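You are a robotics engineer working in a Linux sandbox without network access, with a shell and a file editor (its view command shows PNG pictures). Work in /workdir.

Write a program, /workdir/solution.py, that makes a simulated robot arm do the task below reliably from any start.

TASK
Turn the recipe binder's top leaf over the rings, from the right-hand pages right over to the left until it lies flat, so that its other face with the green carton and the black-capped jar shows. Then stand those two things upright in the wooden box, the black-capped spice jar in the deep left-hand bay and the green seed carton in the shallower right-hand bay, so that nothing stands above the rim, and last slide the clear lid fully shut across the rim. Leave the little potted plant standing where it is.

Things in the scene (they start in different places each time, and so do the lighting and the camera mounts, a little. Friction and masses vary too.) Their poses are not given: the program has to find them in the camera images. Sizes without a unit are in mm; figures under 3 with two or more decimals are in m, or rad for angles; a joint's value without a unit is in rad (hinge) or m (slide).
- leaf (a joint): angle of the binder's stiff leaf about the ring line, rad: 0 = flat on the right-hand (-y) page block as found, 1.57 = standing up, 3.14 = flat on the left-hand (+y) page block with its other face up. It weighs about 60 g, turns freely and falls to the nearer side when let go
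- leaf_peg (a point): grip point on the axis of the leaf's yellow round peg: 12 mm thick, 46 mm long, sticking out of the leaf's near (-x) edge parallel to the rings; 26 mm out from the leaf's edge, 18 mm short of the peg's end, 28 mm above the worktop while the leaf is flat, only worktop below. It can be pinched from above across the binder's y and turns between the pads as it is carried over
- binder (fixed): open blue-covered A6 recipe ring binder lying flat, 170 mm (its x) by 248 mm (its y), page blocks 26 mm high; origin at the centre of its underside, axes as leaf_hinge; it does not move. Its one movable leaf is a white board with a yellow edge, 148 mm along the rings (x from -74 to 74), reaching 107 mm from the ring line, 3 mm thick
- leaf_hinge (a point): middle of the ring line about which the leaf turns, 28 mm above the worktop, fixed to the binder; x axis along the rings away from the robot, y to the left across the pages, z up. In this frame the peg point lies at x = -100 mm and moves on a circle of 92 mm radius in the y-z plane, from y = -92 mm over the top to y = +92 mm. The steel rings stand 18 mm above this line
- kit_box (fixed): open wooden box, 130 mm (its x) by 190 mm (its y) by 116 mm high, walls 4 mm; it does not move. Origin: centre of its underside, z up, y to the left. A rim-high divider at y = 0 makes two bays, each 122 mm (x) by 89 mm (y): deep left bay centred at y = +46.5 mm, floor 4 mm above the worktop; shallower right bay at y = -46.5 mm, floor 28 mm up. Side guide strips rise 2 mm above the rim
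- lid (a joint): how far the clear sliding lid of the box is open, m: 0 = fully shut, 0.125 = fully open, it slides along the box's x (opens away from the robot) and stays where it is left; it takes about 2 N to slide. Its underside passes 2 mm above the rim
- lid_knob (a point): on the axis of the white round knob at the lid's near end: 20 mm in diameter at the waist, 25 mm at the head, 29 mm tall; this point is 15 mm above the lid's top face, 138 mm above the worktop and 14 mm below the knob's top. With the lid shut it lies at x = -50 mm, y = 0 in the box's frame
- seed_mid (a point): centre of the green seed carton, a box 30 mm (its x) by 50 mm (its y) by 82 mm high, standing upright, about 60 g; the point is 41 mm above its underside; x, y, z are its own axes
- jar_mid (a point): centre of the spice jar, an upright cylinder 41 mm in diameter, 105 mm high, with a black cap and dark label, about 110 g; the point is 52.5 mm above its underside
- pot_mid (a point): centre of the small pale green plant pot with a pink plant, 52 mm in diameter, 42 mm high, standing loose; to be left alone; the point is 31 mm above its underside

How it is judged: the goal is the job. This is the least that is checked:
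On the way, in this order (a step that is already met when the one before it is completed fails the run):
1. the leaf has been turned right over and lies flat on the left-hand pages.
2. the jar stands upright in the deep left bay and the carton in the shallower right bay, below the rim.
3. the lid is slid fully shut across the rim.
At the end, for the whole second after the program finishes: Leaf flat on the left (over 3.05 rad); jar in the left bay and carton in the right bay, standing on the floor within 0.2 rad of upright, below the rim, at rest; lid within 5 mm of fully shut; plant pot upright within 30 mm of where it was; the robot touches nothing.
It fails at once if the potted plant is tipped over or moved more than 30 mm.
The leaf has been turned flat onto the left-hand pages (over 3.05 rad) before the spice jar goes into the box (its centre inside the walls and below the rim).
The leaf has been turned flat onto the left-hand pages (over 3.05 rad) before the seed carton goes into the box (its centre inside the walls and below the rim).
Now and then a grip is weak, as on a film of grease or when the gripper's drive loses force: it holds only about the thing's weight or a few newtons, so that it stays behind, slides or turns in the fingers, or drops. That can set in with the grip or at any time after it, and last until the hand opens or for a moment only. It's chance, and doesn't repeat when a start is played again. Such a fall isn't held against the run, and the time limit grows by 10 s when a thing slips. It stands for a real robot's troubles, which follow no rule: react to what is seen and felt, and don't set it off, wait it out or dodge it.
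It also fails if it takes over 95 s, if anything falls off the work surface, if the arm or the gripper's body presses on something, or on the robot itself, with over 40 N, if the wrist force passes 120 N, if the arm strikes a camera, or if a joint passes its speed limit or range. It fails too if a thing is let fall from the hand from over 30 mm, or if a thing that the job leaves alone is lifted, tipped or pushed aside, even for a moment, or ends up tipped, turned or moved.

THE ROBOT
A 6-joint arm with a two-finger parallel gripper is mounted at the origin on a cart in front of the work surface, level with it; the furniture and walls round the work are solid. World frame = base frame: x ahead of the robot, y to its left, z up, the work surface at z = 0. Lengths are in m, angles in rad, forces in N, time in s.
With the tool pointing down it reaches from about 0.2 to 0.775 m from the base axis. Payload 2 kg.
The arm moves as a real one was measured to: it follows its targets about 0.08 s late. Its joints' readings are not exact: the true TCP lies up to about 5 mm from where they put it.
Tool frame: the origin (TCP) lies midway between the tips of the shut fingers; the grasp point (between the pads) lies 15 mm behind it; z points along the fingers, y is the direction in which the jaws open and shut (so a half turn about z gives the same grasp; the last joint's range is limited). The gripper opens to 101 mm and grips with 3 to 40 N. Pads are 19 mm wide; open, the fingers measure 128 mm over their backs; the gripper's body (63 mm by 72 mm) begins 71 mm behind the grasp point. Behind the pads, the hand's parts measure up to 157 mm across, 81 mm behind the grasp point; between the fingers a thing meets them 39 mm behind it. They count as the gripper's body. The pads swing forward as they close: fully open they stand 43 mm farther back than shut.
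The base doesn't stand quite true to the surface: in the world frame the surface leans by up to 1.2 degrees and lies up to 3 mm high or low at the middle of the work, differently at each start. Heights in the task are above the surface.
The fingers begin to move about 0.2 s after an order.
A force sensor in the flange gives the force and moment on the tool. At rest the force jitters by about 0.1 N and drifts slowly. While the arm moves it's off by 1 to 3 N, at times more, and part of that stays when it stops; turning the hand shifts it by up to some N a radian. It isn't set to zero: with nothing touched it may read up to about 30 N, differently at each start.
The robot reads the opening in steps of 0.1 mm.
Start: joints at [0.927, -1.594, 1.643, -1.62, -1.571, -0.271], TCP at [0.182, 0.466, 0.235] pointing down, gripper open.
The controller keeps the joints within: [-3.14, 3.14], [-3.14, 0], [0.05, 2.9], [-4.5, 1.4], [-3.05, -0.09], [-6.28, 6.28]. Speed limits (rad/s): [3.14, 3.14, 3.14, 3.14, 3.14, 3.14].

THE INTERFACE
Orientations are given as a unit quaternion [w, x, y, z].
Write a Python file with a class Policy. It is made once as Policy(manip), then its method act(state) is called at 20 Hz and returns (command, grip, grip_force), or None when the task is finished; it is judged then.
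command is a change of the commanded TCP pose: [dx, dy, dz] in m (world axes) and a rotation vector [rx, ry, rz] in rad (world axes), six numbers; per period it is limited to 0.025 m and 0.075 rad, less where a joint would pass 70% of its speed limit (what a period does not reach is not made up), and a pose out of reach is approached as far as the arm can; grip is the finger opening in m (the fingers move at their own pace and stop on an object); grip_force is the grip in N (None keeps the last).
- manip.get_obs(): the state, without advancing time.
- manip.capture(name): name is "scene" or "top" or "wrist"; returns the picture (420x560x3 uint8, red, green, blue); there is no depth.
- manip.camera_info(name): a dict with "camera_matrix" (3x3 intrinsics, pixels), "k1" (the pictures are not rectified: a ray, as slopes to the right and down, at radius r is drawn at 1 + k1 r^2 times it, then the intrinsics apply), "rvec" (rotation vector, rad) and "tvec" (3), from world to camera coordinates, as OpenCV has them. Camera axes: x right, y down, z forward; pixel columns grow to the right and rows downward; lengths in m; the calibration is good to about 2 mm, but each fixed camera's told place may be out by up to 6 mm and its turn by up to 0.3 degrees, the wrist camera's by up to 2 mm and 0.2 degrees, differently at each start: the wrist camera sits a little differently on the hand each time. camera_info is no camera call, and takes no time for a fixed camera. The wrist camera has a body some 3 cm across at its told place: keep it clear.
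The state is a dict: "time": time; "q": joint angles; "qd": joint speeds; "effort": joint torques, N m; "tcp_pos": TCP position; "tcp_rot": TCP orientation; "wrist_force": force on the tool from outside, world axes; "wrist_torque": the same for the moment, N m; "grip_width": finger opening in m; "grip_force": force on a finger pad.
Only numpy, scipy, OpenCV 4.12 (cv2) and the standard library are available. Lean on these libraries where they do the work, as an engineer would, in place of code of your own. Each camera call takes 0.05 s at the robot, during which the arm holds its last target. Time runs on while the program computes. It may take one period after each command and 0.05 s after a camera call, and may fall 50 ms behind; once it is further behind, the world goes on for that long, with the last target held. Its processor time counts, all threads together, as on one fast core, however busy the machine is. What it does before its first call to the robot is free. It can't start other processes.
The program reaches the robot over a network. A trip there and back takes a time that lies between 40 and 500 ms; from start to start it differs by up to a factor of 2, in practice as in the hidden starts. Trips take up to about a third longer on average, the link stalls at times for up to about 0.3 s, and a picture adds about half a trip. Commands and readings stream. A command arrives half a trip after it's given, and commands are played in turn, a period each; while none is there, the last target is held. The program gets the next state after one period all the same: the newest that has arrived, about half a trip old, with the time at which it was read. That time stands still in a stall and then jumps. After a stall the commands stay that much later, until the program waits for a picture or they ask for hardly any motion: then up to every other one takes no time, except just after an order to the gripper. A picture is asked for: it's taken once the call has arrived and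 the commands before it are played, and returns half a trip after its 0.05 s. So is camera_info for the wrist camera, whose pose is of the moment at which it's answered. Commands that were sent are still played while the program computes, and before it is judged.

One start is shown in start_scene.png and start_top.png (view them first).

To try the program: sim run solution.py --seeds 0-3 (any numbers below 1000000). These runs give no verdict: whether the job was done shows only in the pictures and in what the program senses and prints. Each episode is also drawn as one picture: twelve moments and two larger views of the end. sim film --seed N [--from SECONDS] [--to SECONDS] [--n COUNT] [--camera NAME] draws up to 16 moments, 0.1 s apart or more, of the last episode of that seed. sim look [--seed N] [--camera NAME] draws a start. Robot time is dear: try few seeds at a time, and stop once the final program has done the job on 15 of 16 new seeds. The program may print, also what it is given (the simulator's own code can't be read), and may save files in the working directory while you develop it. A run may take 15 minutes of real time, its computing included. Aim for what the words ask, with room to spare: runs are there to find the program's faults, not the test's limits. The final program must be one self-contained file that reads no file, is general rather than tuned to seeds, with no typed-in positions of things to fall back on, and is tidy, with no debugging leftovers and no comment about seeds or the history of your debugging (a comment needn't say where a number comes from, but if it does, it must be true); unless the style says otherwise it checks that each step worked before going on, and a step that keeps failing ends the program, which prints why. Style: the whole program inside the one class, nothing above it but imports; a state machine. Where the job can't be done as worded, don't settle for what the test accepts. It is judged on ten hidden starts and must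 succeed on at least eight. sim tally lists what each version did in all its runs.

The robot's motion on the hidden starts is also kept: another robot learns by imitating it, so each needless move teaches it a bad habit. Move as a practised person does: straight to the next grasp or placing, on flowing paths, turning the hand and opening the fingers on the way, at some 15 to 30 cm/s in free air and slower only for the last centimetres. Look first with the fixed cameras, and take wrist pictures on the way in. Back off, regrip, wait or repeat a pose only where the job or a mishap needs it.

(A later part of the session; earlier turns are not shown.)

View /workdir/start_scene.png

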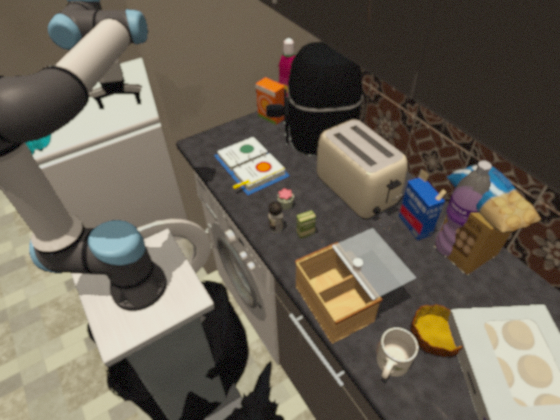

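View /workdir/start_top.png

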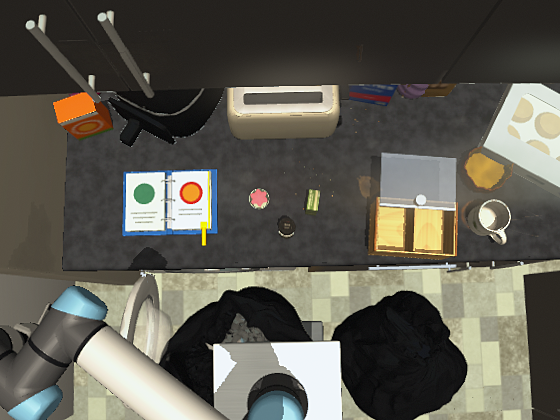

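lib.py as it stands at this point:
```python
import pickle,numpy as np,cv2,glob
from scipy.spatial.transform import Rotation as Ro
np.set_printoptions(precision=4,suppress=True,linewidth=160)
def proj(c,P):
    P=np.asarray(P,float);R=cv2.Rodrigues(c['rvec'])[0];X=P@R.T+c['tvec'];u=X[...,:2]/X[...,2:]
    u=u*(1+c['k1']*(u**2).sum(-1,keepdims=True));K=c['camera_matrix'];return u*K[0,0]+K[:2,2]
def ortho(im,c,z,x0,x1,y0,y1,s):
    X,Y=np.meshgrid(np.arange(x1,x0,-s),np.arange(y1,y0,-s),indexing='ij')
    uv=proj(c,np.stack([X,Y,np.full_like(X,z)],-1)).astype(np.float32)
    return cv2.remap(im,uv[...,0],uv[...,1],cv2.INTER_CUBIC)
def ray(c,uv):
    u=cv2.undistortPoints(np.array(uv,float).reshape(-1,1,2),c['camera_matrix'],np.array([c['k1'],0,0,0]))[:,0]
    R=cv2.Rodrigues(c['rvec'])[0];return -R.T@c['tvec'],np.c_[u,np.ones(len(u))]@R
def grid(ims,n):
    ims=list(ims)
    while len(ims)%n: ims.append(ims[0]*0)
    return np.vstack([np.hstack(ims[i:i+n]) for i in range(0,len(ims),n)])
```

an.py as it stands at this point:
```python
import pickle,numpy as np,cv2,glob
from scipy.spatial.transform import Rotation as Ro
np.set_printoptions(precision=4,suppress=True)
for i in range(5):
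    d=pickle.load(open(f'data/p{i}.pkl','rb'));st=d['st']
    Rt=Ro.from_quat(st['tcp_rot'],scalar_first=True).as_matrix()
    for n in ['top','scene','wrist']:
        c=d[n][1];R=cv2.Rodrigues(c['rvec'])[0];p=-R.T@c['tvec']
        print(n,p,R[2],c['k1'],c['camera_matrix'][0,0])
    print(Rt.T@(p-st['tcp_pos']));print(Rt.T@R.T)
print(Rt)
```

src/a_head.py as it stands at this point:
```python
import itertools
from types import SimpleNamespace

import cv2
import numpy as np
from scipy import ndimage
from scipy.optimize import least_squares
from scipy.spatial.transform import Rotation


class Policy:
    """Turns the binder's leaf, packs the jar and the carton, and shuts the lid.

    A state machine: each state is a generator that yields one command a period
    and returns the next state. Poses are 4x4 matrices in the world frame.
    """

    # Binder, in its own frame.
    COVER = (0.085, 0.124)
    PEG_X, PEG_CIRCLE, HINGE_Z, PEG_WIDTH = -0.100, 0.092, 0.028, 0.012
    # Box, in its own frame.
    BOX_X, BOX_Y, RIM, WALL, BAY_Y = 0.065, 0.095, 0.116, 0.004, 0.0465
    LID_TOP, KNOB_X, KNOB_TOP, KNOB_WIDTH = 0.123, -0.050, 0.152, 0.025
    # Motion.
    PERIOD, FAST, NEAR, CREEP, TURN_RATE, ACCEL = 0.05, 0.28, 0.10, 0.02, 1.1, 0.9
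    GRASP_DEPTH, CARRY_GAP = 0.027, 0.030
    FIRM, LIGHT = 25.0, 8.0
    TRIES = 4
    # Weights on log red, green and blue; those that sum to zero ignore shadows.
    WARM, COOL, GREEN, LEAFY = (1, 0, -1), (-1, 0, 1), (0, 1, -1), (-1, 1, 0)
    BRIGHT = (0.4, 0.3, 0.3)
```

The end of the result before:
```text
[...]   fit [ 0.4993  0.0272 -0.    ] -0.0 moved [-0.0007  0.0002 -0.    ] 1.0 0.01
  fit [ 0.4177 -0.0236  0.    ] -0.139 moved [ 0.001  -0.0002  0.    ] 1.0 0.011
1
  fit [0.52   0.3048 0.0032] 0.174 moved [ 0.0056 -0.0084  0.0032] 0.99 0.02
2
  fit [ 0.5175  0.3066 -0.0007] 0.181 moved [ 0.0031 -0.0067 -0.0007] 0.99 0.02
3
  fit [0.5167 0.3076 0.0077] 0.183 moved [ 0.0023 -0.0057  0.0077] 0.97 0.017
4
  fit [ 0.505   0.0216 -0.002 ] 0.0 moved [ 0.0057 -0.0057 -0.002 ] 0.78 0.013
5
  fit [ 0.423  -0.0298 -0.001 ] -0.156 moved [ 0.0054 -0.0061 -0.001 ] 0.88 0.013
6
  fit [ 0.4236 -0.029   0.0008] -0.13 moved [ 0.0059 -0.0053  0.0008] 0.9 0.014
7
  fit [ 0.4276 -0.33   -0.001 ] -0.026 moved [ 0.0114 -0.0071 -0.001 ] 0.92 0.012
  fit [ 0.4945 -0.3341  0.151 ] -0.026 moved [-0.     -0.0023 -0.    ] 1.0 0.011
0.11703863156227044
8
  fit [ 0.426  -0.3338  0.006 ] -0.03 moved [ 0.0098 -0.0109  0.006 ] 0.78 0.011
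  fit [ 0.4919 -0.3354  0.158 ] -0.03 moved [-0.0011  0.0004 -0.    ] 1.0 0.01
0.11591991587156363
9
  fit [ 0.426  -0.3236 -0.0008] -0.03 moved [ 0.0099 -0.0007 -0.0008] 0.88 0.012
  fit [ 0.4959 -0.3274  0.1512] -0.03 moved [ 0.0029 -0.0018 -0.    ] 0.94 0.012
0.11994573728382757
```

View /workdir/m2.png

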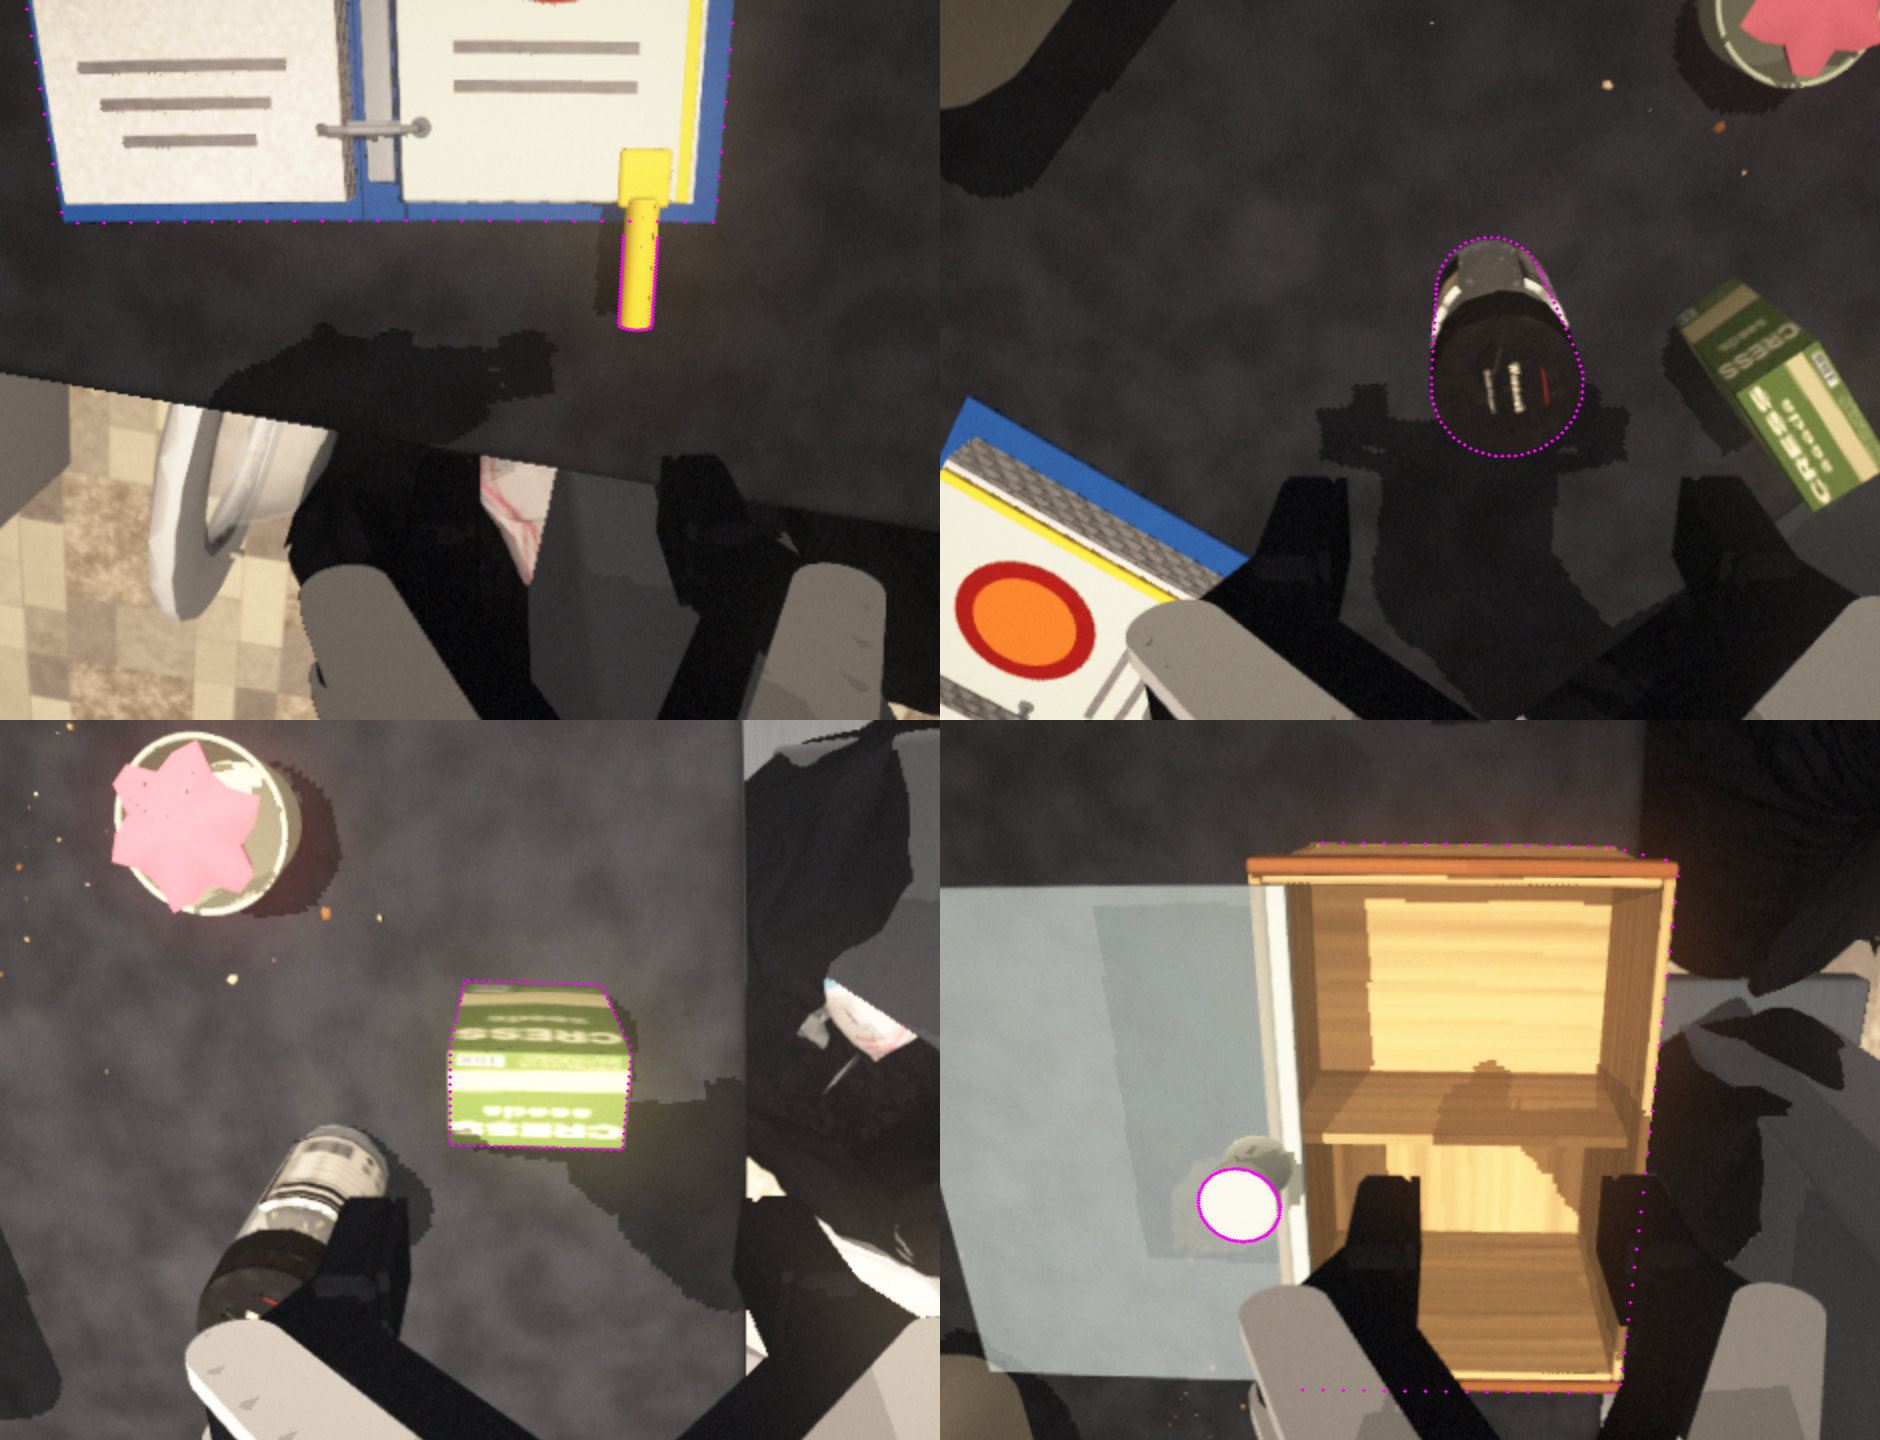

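```bash
cd /workdir; sed -i 's/BOX_X, BOX_Y, RIM, WALL, BAY_Y = 0.065, 0.095,/BOX_X, BOX_Y, GUIDE_Y, RIM, WALL, BAY_Y = 0.065, 0.095, 0.098,/' src/a_head.py
cat > src/b_states.py <<'E'
    def __init__(self, manip):
        self.manip = manip
        self.state = manip.get_obs()
        self.target = self.measured()
        self.grip, self.force = self.state["grip_width"], self.LIGHT
        self.cameras = {name: self.calibration(name) for name in ("top", "wrist")}
        # A thing's frame is at its centre, with z along its height.
        self.jar = SimpleNamespace(
            name="jar", size=np.array([0.041, 0.041, 0.105]), corners=self.cylinder(0.0205, (-0.0525, 0.0525)),
            colour=self.WARM, on_wood=self.COOL, edge=0.1, bay=self.BAY_Y, floor=0.004, pose=None)
        self.carton = SimpleNamespace(
            name="carton", size=np.array([0.030, 0.050, 0.082]),
            corners=self.cuboid((-0.015, 0.015), (-0.025, 0.025), (-0.041, 0.041)),
            colour=self.GREEN, on_wood=self.LEAFY, edge=0.2, bay=-self.BAY_Y, floor=0.028, pose=None)
        self.thing = self.jar
        self.binder = self.box = self.pot = self.lid = None
        self.setbacks = {}
        self.machine = self.run()

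    def act(self, state):
        self.state = state
        command = next(self.machine, None)
        return None if command is None else (command, self.grip, self.force)

    def run(self):
        state = self.survey
        while state:
            state = yield from state()

    def retry(self, state, reason):
        """Goes to `state` after a setback, or ends the program if that setback keeps coming."""
        self.setbacks[reason] = self.setbacks.get(reason, 0) + 1
        if self.setbacks[reason] >= self.TRIES:
            print(f"Giving up: {reason}, {self.TRIES} times.")
            return None
        print(f"{self.state['time']:.1f} s: {reason}.")
        return state

    # ------------------------------------------------------------------ states

    def survey(self):
        yield from ()
        view = self.look("top")
        self.binder, self.box, self.pot = self.find_binder(view), self.find_box(view), self.find_pot(view)
        if any(pose is None for pose in (self.binder, self.box, self.pot)):
            return self.retry(self.survey, "the binder, the box or the plant was not found")
        self.lid = self.find_lid(view)
        for thing in (self.carton, self.jar):
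            thing.pose = self.find_thing(view, thing)
        if any(found is None for found in (self.lid, self.carton.pose, self.jar.pose)):
            return self.retry(self.survey, "the lid, the carton or the jar was not found")
        return self.pinch_peg

    def pinch_peg(self):
        self.grip, self.force = 0.036, self.LIGHT
        yield from self.travel([self.raised(self.peg_hand(0), 0.09)])
        view = yield from self.wrist_look()
        binder, share = self.fit_binder(view, self.binder, 0.006)
        if share < 0.6:
            return self.retry(self.pinch_peg, "the binder was not seen from the hand")
        self.binder = binder
        yield from self.travel([self.raised(self.peg_hand(0), 0.04), self.peg_hand(0)], ease=0.015)
        if not (yield from self.close(self.PEG_WIDTH, self.LIGHT)):
            return self.retry(self.check_leaf, "the peg was not gripped")
        return self.turn_leaf

    def turn_leaf(self):
        arc = [self.peg_hand(angle) for angle in np.linspace(0, np.pi - 0.02, 25)[1:]]
        yield from self.travel(arc, speed=0.18, ease=0.015, stop=lambda: not self.holds(self.PEG_WIDTH))
        yield from self.arrive()
        if not self.holds(self.PEG_WIDTH):
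            return self.retry(self.check_leaf, "the peg slipped out")
        yield from self.release(0.036)
        return self.approach

    def check_leaf(self):
        """Sees to which side the leaf has fallen."""
        yield from self.release(0.036)
        yield from self.travel(self.over(self.raised(self.peg_hand(np.pi / 2), 0.04)))
        view = yield from self.wrist_look()
        right, left = (self.fit(view, self.binder, [self.peg_part(side)], 0.006, (0.002, 0.01), 0.6)[1]
                       for side in (-1, 1))
        if max(left, right) < 0.6:
            return self.retry(self.check_leaf, "the leaf lies on neither side")
        return self.approach if left > right else self.pinch_peg

    def approach(self):
        thing = self.thing
        hand, width = self.choose_grasp()
        yield from self.travel(self.over(self.raised(hand, 0.06), 0.135), opening=width + self.PLAY)
        view = yield from self.wrist_look()
        pose, share = self.fit(view, thing.pose, [(thing.corners, thing.colour)], 0.022, (0.003, 0.2), thing.edge)
        if share < 0.5:
            return self.retry(self.approach, f"the {thing.name} was not seen from the hand")
        thing.pose = pose
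        return self.grasp

    def grasp(self):
        hand, width = self.choose_grasp()
        self.grip = width + self.PLAY
        yield from self.travel([self.raised(hand, 0.035), hand], ease=0.01)
        if not (yield from self.close(width, self.FIRM)):
            yield from self.release(width + self.PLAY)
            return self.retry(self.approach, f"the {self.thing.name} was not gripped")
        self.hold = np.linalg.inv(self.thing.pose) @ hand
        self.width = self.state["grip_width"]
        return self.carry

    def carry(self):
        thing = self.thing
        hover = self.raised(self.bay_hand(), self.RIM + self.CARRY_GAP - thing.floor)
        yield from self.travel(self.over(hover), stop=lambda: not self.holds(self.width))
        view = yield from self.wrist_look()
        if not self.holds(self.width):
            return self.retry(self.approach, f"the {thing.name} slipped out")
        self.hide(view, self.to_world(self.measured() @ np.linalg.inv(self.hold), thing.corners))
        box, share = self.fit_box(view, self.box, 0.005)
        if share < 0.6:
            return self.retry(self.carry, "the box was not seen from the hand")
        self.box = box
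        return self.set_down

    def set_down(self):
        hand = self.bay_hand()
        yield from self.lower(hand)
        self.thing.pose = self.target @ np.linalg.inv(self.hold)
        yield from self.release(self.width + 0.010)
        if self.thing is self.jar:
            self.thing = self.carton
            return self.approach
        return self.check_box

    def check_box(self):
        yield from self.travel(self.over(self.box @ self.down((0.01, -0.02, 0.185))), opening=0.045)
        view = yield from self.wrist_look()
        self.box, share = self.fit_box(view, self.box, 0.003)
        self.lid = self.lid_opening(view, self.lid) or self.lid
        return self.shut_lid

    def shut_lid(self):
        hand = self.knob_hand(self.lid)
        yield from self.travel(self.over(hand, hand[2, 3] + 0.05), ease=0.01)
        yield from self.close(self.KNOB_WIDTH, self.LIGHT)
        yield from self.travel([self.knob_hand(-0.003)], speed=0.18, ease=0.015)
        yield from self.release(0.045)
        yield from self.travel([self.raised(self.target, 0.06)])
        view = yield from self.wrist_look()
        print('lid', self.lid_opening(view, 0))

    # ---------------------------------------------------------------- planning

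    PLAY = 0.022

    def peg_hand(self, angle):
        y, z = -self.PEG_CIRCLE * np.cos(angle), self.PEG_CIRCLE * np.sin(angle)
        return self.binder @ self.down((self.PEG_X - 0.002, y, self.HINGE_Z + z - 0.015))

    def knob_hand(self, opening):
        return self.box @ self.down((self.KNOB_X + opening, 0, self.LID_TOP + 0.008))

    @staticmethod
    def swing(width):
        """How far the fingertips stand back from the TCP at an opening."""
        return 0.055 * (np.cos(0.058) - np.sqrt(1 - (np.sin(0.058) + width / 0.11) ** 2))

    def hand_parts(self, width):
        """Boxes round the fingers, the knuckles and the body, in the tool frame."""
        tip, half = -self.swing(width), width / 2
        fingers = [self.cuboid((-0.01, 0.01), (s * half, s * (half + 0.014)), (tip, tip - 0.045)) for s in (-1, 1)]
        knuckles = [self.cuboid((-0.01, 0.01), (s * half, s * (half + 0.028)), (tip - 0.045, -0.09)) for s in (-1, 1)]
        return fingers + knuckles + [self.cuboid((-0.032, 0.012), (-0.05, 0.05), (-0.086, -0.13))]

    def choose_grasp(self):
        thing = self.thing
        width = thing.size[0]
        yaw = -0.3 if thing is self.jar else self.yaw(thing.pose) % np.pi - np.pi / 2
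        rise = thing.size[2] / 2 - self.GRASP_DEPTH - self.swing(width)
        return self.raised(self.down(thing.pose[:3, 3], yaw), rise), width

    def bay_hand(self):
        thing = self.thing
        middle = (self.WALL + self.lid) / 2 - self.BOX_X
        yaw = (-0.8 if thing is self.jar else 0) - self.yaw(self.hold)
        return self.box @ self.pose((middle, thing.bay, thing.floor + thing.size[2] / 2), yaw) @ self.hold

E
cat > src/c_motion.py <<'E'
    # ------------------------------------------------------------------ motion

    def measured(self):
        pose = self.pose(self.state["tcp_pos"])
        pose[:3, :3] = Rotation.from_quat(np.roll(self.state["tcp_rot"], -1)).as_matrix()
        return pose

    def over(self, goal, height=0.0):
        """Waypoints up, across at no less than `height`, and down to the goal."""
        height = max(height, goal[2, 3])
        return [self.raised(self.target, max(height - self.target[2, 3], 0)),
                self.raised(goal, height - goal[2, 3]), goal]

    def timed_path(self, waypoints, speed, ease, end_speed):
        """The hand's pose for each period along the waypoints, with the corners rounded."""
        start, lever = self.target[:3, :3], speed / self.TURN_RATE
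        knots = [np.append(self.target[:3, 3], (0, 0, 0))]
        for pose in waypoints:
            knot = np.append(pose[:3, 3], lever * Rotation.from_matrix(pose[:3, :3] @ start.T).as_rotvec())
            if np.linalg.norm(knot - knots[-1]) > 2e-4:
                knots.append(knot)
        if len(knots) < 2:
            return []
        line, t = [knots[0]], np.linspace(0, 1, 40)[:, None]
        for before, corner, after in zip(knots, knots[1:], knots[2:]):
            enter, leave = (corner + leg * min(0.49, 0.05 / np.linalg.norm(leg))
                            for leg in (before - corner, after - corner))
            line.extend((1 - t) ** 2 * enter + 2 * t * (1 - t) * corner + t ** 2 * leave)
        line = np.array(line + [knots[-1]])
        lengths = np.append(0, np.cumsum(np.linalg.norm(np.diff(line, axis=0), axis=1)))
        curve = make_interp_spline(lengths, line, k=1)

        s = np.linspace(0, lengths[-1], 150)
        bend = np.linalg.norm(np.gradient(np.gradient(curve(s), s, axis=0), s, axis=0), axis=1)
        limit = np.minimum(np.where(s[-1] - s < ease, end_speed, speed) ** 2, 1.5 * self.ACCEL / (bend + 1e-6))
        limit[[0, -1]] = 0
        speeds = np.sqrt((limit + 2 * self.ACCEL * np.abs(s[:, None] - s)).min(1))
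        times = np.append(0, np.cumsum(2 * s[1] / (speeds[1:] + speeds[:-1])))
        ticks = np.linspace(0, times[-1], int(times[-1] / self.PERIOD) + 2)[1:]
        samples = curve(np.interp(ticks, times, s))
        poses = np.tile(np.eye(4), (len(samples), 1, 1))
        poses[:, :3, 3] = samples[:, :3]
        poses[:, :3, :3] = Rotation.from_rotvec(samples[:, 3:] / lever).as_matrix() @ start
        return poses

    def step_to(self, pose):
        turn = Rotation.from_matrix(pose[:3, :3] @ self.target[:3, :3].T).as_rotvec()
        command = np.append(pose[:3, 3] - self.target[:3, 3], turn)
        self.target = pose
        return command

    def travel(self, waypoints, speed=FAST, ease=0.0, end_speed=NEAR, stop=None, opening=None):
        """Moves along the waypoints, at `end_speed` for the last `ease` metres.

        Returns True if `stop` cut the move short. The fingers go to `opening` once under way.
        """
        origin = self.target[:3, 3]
        for pose in self.timed_path(waypoints, speed, ease, end_speed):
            if stop and stop():
                return True
            if opening and np.linalg.norm(pose[:3, 3] - origin) > 0.03:
                self.grip = opening
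            yield self.step_to(pose)
        self.grip = opening or self.grip
        return False

    def wait(self, done, patience):
        for _ in range(round(patience / self.PERIOD)):
            if done():
                return True
            yield np.zeros(6)
        return done()

    def arrive(self):
        """Waits for the readings to catch up with the commands."""
        yield from self.wait(lambda: np.linalg.norm(self.state["tcp_pos"] - self.target[:3, 3]) < 0.003, 1.0)

    def wrist_look(self):
        """Takes a wrist picture once the arm has made up its lag."""
        yield from (np.zeros(6), np.zeros(6))
        return self.look("wrist")

    def holds(self, width):
        return abs(self.state["grip_width"] - width) < 0.006

    def close(self, width, force):
        self.grip, self.force = 0.0, force
        yield from self.wait(lambda: self.state["grip_width"] < width + 0.006
                             and self.state["grip_force"] > 0.6 * force, 1.6)
        return self.holds(width) and self.state["grip_force"] > 0.6 * force

    def release(self, opening):
        loose = min(self.state["grip_width"] + 0.002, opening - 0.001)
        self.grip = opening
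        yield from self.wait(lambda: self.state["grip_width"] > loose, 1.6)

    def lower(self, hand):
        """Lowers the held thing to about `hand`, until it is felt to stand."""
        free = self.state["wrist_force"][2]
        way = [self.raised(hand, 0.75 * (self.target[2, 3] - hand[2, 3])), self.raised(hand, -0.008)]
        touched = lambda: self.state["wrist_force"][2] - free > 4
        yield from self.travel(way, speed=0.2, ease=0.013, end_speed=self.CREEP, stop=touched)
        return (yield from self.wait(touched, 0.5))

E
cat > src/e_find.py <<'E'
    def find_binder(self, view):
        cells, colour = self.plan_view(view, 0.002)
        mask = (colour @ self.COOL > 0.4) | ((colour @ self.BRIGHT > 0.6) & (colour @ self.WARM < 0.4))
        blob = self.blob_of_size(cells, ndimage.binary_fill_holes(mask), 9, 2 * np.array(self.COVER[::-1]))
        if blob is None:
            return None
        pose, share = self.fit_binder(view, self.pose((*blob.centre, 0), blob.heading % np.pi - np.pi / 2), 1e-4)
        return pose if share > 0.6 else None

    def find_box(self, view):
        cells, colour = self.plan_view(view, self.RIM)
        blob = self.blob_of_size(cells, colour @ self.WARM > 0.35, 27, (2 * self.BOX_Y, 2 * self.BOX_X))
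        if blob is None:
            return None
        pose, share = self.fit_box(view, self.pose((*blob.centre, 0), blob.heading % np.pi - np.pi / 2), 1e-4)
        return pose if share > 0.6 else None

    def find_lid(self, view):
        """Looks along the lid's travel for the white knob."""
        openings = np.linspace(0, 0.125, 26)
        disc = self.cylinder(0.009, (self.KNOB_TOP,))
        points = disc + (self.KNOB_X + openings)[:, None, None] * (1, 0, 0)
        whiteness = self.sample(view.log, self.project(view, self.to_world(self.box, points))).min(2).mean(1)
        return self.lid_opening(view, openings[whiteness.argmax()])

    def find_pot(self, view):
        cells, colour = self.plan_view(view, 0.055)
        pink = (colour @ self.LEAFY < -0.25) & (colour @ self.GREEN < 0.05) & (colour @ self.BRIGHT > 0.3)
        blob = self.blob_of_size(cells, pink, 5, (0.04, 0.04))
        return None if blob is None else self.pose((*blob.centre, 0))

    def find_thing(self, view, thing):
        cells, colour = self.plan_view(view, thing.size[2] / 2)
        warm, leafy = colour @ self.WARM, colour @ self.LEAFY
        if thing is self.jar:
            mask = (warm > 0.09) & (warm < 0.45) & (leafy < 0) & (colour @ self.BRIGHT < 0.6)
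        else:
            mask = (colour @ self.GREEN > 0.2) & (leafy > -0.08)
        best, most = None, 0.6
        for blob in self.blobs(cells, mask, 7):
            if blob.size[0] < 0.08:
                guess = self.pose((*blob.centre, thing.size[2] / 2), blob.heading + np.pi / 2)
                pose, share = self.fit(view, guess, [(thing.corners, thing.colour)], 0.012, (1e-4, 0.2), thing.edge)
                if share > most:
                    best, most = pose, share
        return best
E
sed -i 's/^from scipy.optimize/from scipy.interpolate import make_interp_spline\nfrom scipy.optimize/' src/a_head.py
cat > devtail.py <<'E'


import pickle, os
Base = Policy
class Spy:
    def __init__(s, m): s.m = m; s.pics = []
    def get_obs(s): return s.m.get_obs()
    def camera_info(s, n): return s.m.camera_info(n)
    def capture(s, n):
        im = s.m.capture(n); s.pics.append(dict(name=n, im=im, st=s.m.get_obs(), fits=[], state=s.p.cur)); return im
class Policy(Base):
    def __init__(s, m):
        sp = Spy(m); sp.p = s; s.log = []; s.cur = ''; super().__init__(sp)
        s.key = '%d' % (abs(s.cameras['top'].pose[:3, 3] @ (1, 3, 7)) * 1e6 % 1e6); print('key', s.key)
    def run(s):
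        state = s.survey; tl = []
        while state:
            s.cur = state.__name__; tl.append('%s %.1f' % (s.cur, s.state['time'])); s.save()
            state = yield from state()
        print(', '.join(tl)); s.save()
    def save(s):
        with open('data/r%s.pkl' % s.key, 'ab' if s.log else 'wb') as f:
            n, k = getattr(s, 'nk', (0, 0)); pickle.dump((s.manip.pics[n:], s.log[k:], s.cameras), f); s.nk = len(s.manip.pics), len(s.log)
    def fit(s, view, pose, parts, *a, **k):
        p, q = super().fit(view, pose, parts, *a, **k)
        s.manip.pics[-1]['fits'].append((pose, p, q, [pt[0] for pt in parts])); return p, q
    def act(s, st):
        r = super().act(st); s.log.append((st, s.target.copy(), s.grip, s.cur))
        return s.tamper(r) if r is not None else r
    def tamper(s, r): return r
E
cat > build.sh <<'E'
cat src/[a-e]_*.py > solution.py; cat solution.py devtail.py > dev.py
E
cat >> lib.py <<'E'
def load(key):
    P,L=[],[]
    with open(f'data/r{key}.pkl','rb') as f:
        while True:
            try: p,l,C=pickle.load(f)
            except EOFError: break
            P+=p;L+=l
    return P,L,C
class Fake:
    def __init__(s,d): s.d=d
    def get_obs(s): return s.d['st']
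    def camera_info(s,n): return s.d[n][1]
    def capture(s,n): return s.d[n][0]
def policy(i=0):
    from solution import Policy
    return Policy(Fake(pickle.load(open(f'data/p{i}.pkl','rb'))))
def view(pol,p,C):
    pol.cameras=C;pol.manip.d={'st':p['st'],p['name']:(p['im'],)};return pol.look(p['name'])
def draw(pol,v,im,pose,cs,col=(255,0,255)):
    cv2.polylines(im,[cv2.convexHull(np.int32(pol.project(v,pol.to_world(pose,cs))*8))],True,col,1,cv2.LINE_AA,3)
E
cat > show.py <<'E'
from lib import *
import sys
pol=policy();O=[]
for key in sys.argv[1:]:
    P,L,C=load(key)
    for p in P:
        v=view(pol,p,C);im=p['im'].copy();print(p['state'],p['name'],p['st']['time'])
        for g,f,q,parts in p['fits']:
            print('   ',f[:3,3],round(pol.yaw(f),3),'moved',f[:3,3]-g[:3,3],round(q,2))
            for cs in parts: draw(pol,v,im,f,cs)
        cv2.putText(im,'%s %.1f'%(p['state'],p['st']['time']),(5,410),0,.6,(255,255,0),2);O.append(im)
cv2.imwrite('m.png',grid(O,3 if len(O)<10 else 4)[...,::-1])
E
cat > trace.py <<'E'
from lib import *
import sys
P,L,C=load(sys.argv[1]);a,b=map(float,sys.argv[2:4]);n=int(sys.argv[4]) if len(sys.argv)>4 else 1
for st,T,g,c in L[::n]:
    if a<=st['time']<=b: print('%.2f %-9s'%(st['time'],c[:9]),*['%.1f'%x for x in T[:3,3]*1e3],'|',*['%.1f'%x for x in st['tcp_pos']*1e3],'| g %.0f %.1f %.1f |'%(g*1e3,st['grip_width']*1e3,st['grip_force']),*st['wrist_force'].round(1))
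E
mv trace.py tr.py; sh build.sh; python3 -c "
from lib import *
import time
for i in range(16):
    p=policy(i);t=time.process_time()
    try: next(p.survey())
    except StopIteration as e: print(e.value.__name__,round(time.process_time()-t,2),*[None if x is None else x[:2,3].round(3) for x in (p.binder,p.box,p.pot,p.jar.pose,p.carton.pose)],p.lid)
"
```

```text
pinch_peg 0.18 [0.527 0.253] [ 0.441 -0.298] [ 0.439 -0.03 ] [0.51  0.022] [ 0.5   -0.103] 0.11833098710539036
pinch_peg 0.22 [0.508 0.245] [ 0.413 -0.335] [ 0.506 -0.107] [ 0.42  -0.046] [0.508 0.028] 0.11844482396391336
pinch_peg 0.22 [0.518 0.257] [ 0.435 -0.309] [0.514 0.026] [ 0.434 -0.035] [ 0.514 -0.108] 0.11283124228965703
pinch_peg 0.21 [0.514 0.313] [ 0.416 -0.323] [ 0.508 -0.105] [0.499 0.027] [ 0.418 -0.024] 0.1202138284014943
pinch_peg 0.22 [0.525 0.272] [ 0.424 -0.332] [ 0.423 -0.026] [0.508 0.021] [ 0.505 -0.094] 0.12455100963588157
pinch_peg 0.22 [0.526 0.294] [ 0.409 -0.332] [ 0.434 -0.036] [ 0.513 -0.098] [0.504 0.031] 0.10824534024833278
pinch_peg 0.26 [0.524 0.303] [ 0.424 -0.299] [ 0.506 -0.108] [0.512 0.031] [ 0.43  -0.043] 0.11892534644919163
pinch_peg 0.31 [0.52  0.257] [ 0.446 -0.32 ] [0.502 0.035] [ 0.517 -0.102] [ 0.425 -0.051] 0.12209022800279817
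0.0 s: the binder, the box or the plant was not found.
survey 0.06 [0.514 0.307] None [0.507 0.028] None None None
pinch_peg 0.26 [0.531 0.25 ] [ 0.427 -0.348] [ 0.436 -0.028] [ 0.511 -0.098] [0.511 0.021] 0.11672618119292436
pinch_peg 0.21 [0.5   0.268] [ 0.407 -0.296] [ 0.421 -0.042] [0.495 0.034] [ 0.492 -0.117] 0.12408146018232556
pinch_peg 0.22 [0.535 0.255] [ 0.442 -0.294] [0.517 0.026] [ 0.52  -0.093] [ 0.435 -0.035] 0.11116084386494532
pinch_peg 0.23 [0.513 0.31 ] [ 0.422 -0.34 ] [0.514 0.026] [ 0.432 -0.045] [ 0.5   -0.105] 0.12153554072204499
pinch_peg 0.24 [0.524 0.266] [ 0.432 -0.316] [ 0.427 -0.024] [ 0.508 -0.103] [0.506 0.047] 0.1156970629333219
pinch_peg 0.21 [0.533 0.302] [ 0.416 -0.293] [0.503 0.037] [ 0.508 -0.099] [ 0.44  -0.041] 0.1257108675797961
pinch_peg 0.27 [0.522 0.3  ] [ 0.429 -0.346] [0.498 0.032] [ 0.512 -0.116] [ 0.434 -0.028] 0.11516024521483395
```

```bash
cd /workdir; python3 -c "
from lib import *
O=[]
for i in range(16):
    p=policy(i);v=p.look('top');cells,c=p.plan_view(v,.116);m=c@p.WARM>.35
    print(i,[(np.round(b.centre,3),b.size,round(b.heading,2)) for b in p.blobs(cells,m,27)])
    O.append(np.uint8(np.clip(c@p.WARM*150+60*m,0,255)).T[::-1,::-1])
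cv2.imwrite('m.png',grid(O,3))
"
```

View /workdir/m.png

```text
0 [(array([ 0.431, -0.292]), array([0.2121, 0.1258]), np.float64(-1.51)), (array([ 0.547, -0.514]), array([0.096, 0.086]), np.float64(-1.57))]
1 [(array([ 0.403, -0.328]), array([0.2106, 0.1308]), np.float64(1.48)), (array([ 0.546, -0.52 ]), array([0.096, 0.088]), np.float64(-1.57))]
2 [(array([ 0.421, -0.303]), array([0.2079, 0.126 ]), np.float64(1.44)), (array([ 0.549, -0.514]), array([0.096, 0.086]), np.float64(-1.57))]
3 [(array([ 0.409, -0.316]), array([0.212, 0.126]), np.float64(-1.57)), (array([ 0.544, -0.504]), array([0.096, 0.084]), np.float64(-1.57))]
4 [(array([ 0.418, -0.325]), array([0.211 , 0.1333]), np.float64(1.48)), (array([ 0.54 , -0.512]), array([0.096, 0.088]), np.float64(-1.57))]
5 [(array([ 0.394, -0.325]), array([0.2086, 0.1209]), np.float64(1.42)), (array([ 0.54 , -0.511]), array([0.094, 0.084]), np.float64(-1.57))]
6 [(array([ 0.415, -0.294]), array([0.2121, 0.127 ]), np.float64(-1.47)), (array([ 0.548, -0.512]), array([0.096, 0.088]), np.float64(-1.57))]
7 [(array([ 0.438, -0.314]), array([0.208, 0.132]), np.float64(-1.57)), (array([ 0.55 , -0.519]), array([0.094, 0.084]), np.float64(-1.57))]
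8 [(array([ 0.439, -0.283]), array([0.118, 0.094]), np.float64(-1.57)), (array([ 0.428, -0.395]), array([0.108, 0.078]), np.float64(0.0)), (array([ 0.545, -0.516]), array([0.096, 0.086]), np.float64(-1.57))]
9 [(array([ 0.418, -0.342]), array([0.2154, 0.1209]), np.float64(-1.48)), (array([ 0.546, -0.51 ]), array([0.096, 0.084]), np.float64(-1.57))]
10 [(array([ 0.398, -0.29 ]), array([0.2093, 0.1376]), np.float64(1.46)), (array([ 0.537, -0.513]), array([0.098, 0.086]), np.float64(-1.57))]
11 [(array([ 0.428, -0.29 ]), array([0.2121, 0.1181]), np.float64(-1.45)), (array([ 0.553, -0.513]), array([0.098, 0.086]), np.float64(-1.57))]
12 [(array([ 0.412, -0.333]), array([0.2117, 0.1366]), np.float64(1.45)), (array([ 0.544, -0.512]), array([0.096, 0.088]), np.float64(-1.57))]
13 [(array([ 0.419, -0.31 ]), array([0.2133, 0.126 ]), np.float64(-1.51)), (array([ 0.546, -0.509]), array([0.098, 0.088]), np.float64(-1.57))]
14 [(array([ 0.409, -0.288]), array([0.2071, 0.1347]), np.float64(1.42)), (array([ 0.551, -0.514]), array([0.096, 0.086]), np.float64(-1.57))]
15 [(array([ 0.417, -0.34 ]), array([0.208, 0.126]), np.float64(-1.57)), (array([ 0.542, -0.51 ]), array([0.092, 0.084]), np.float64(-1.57))]
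```

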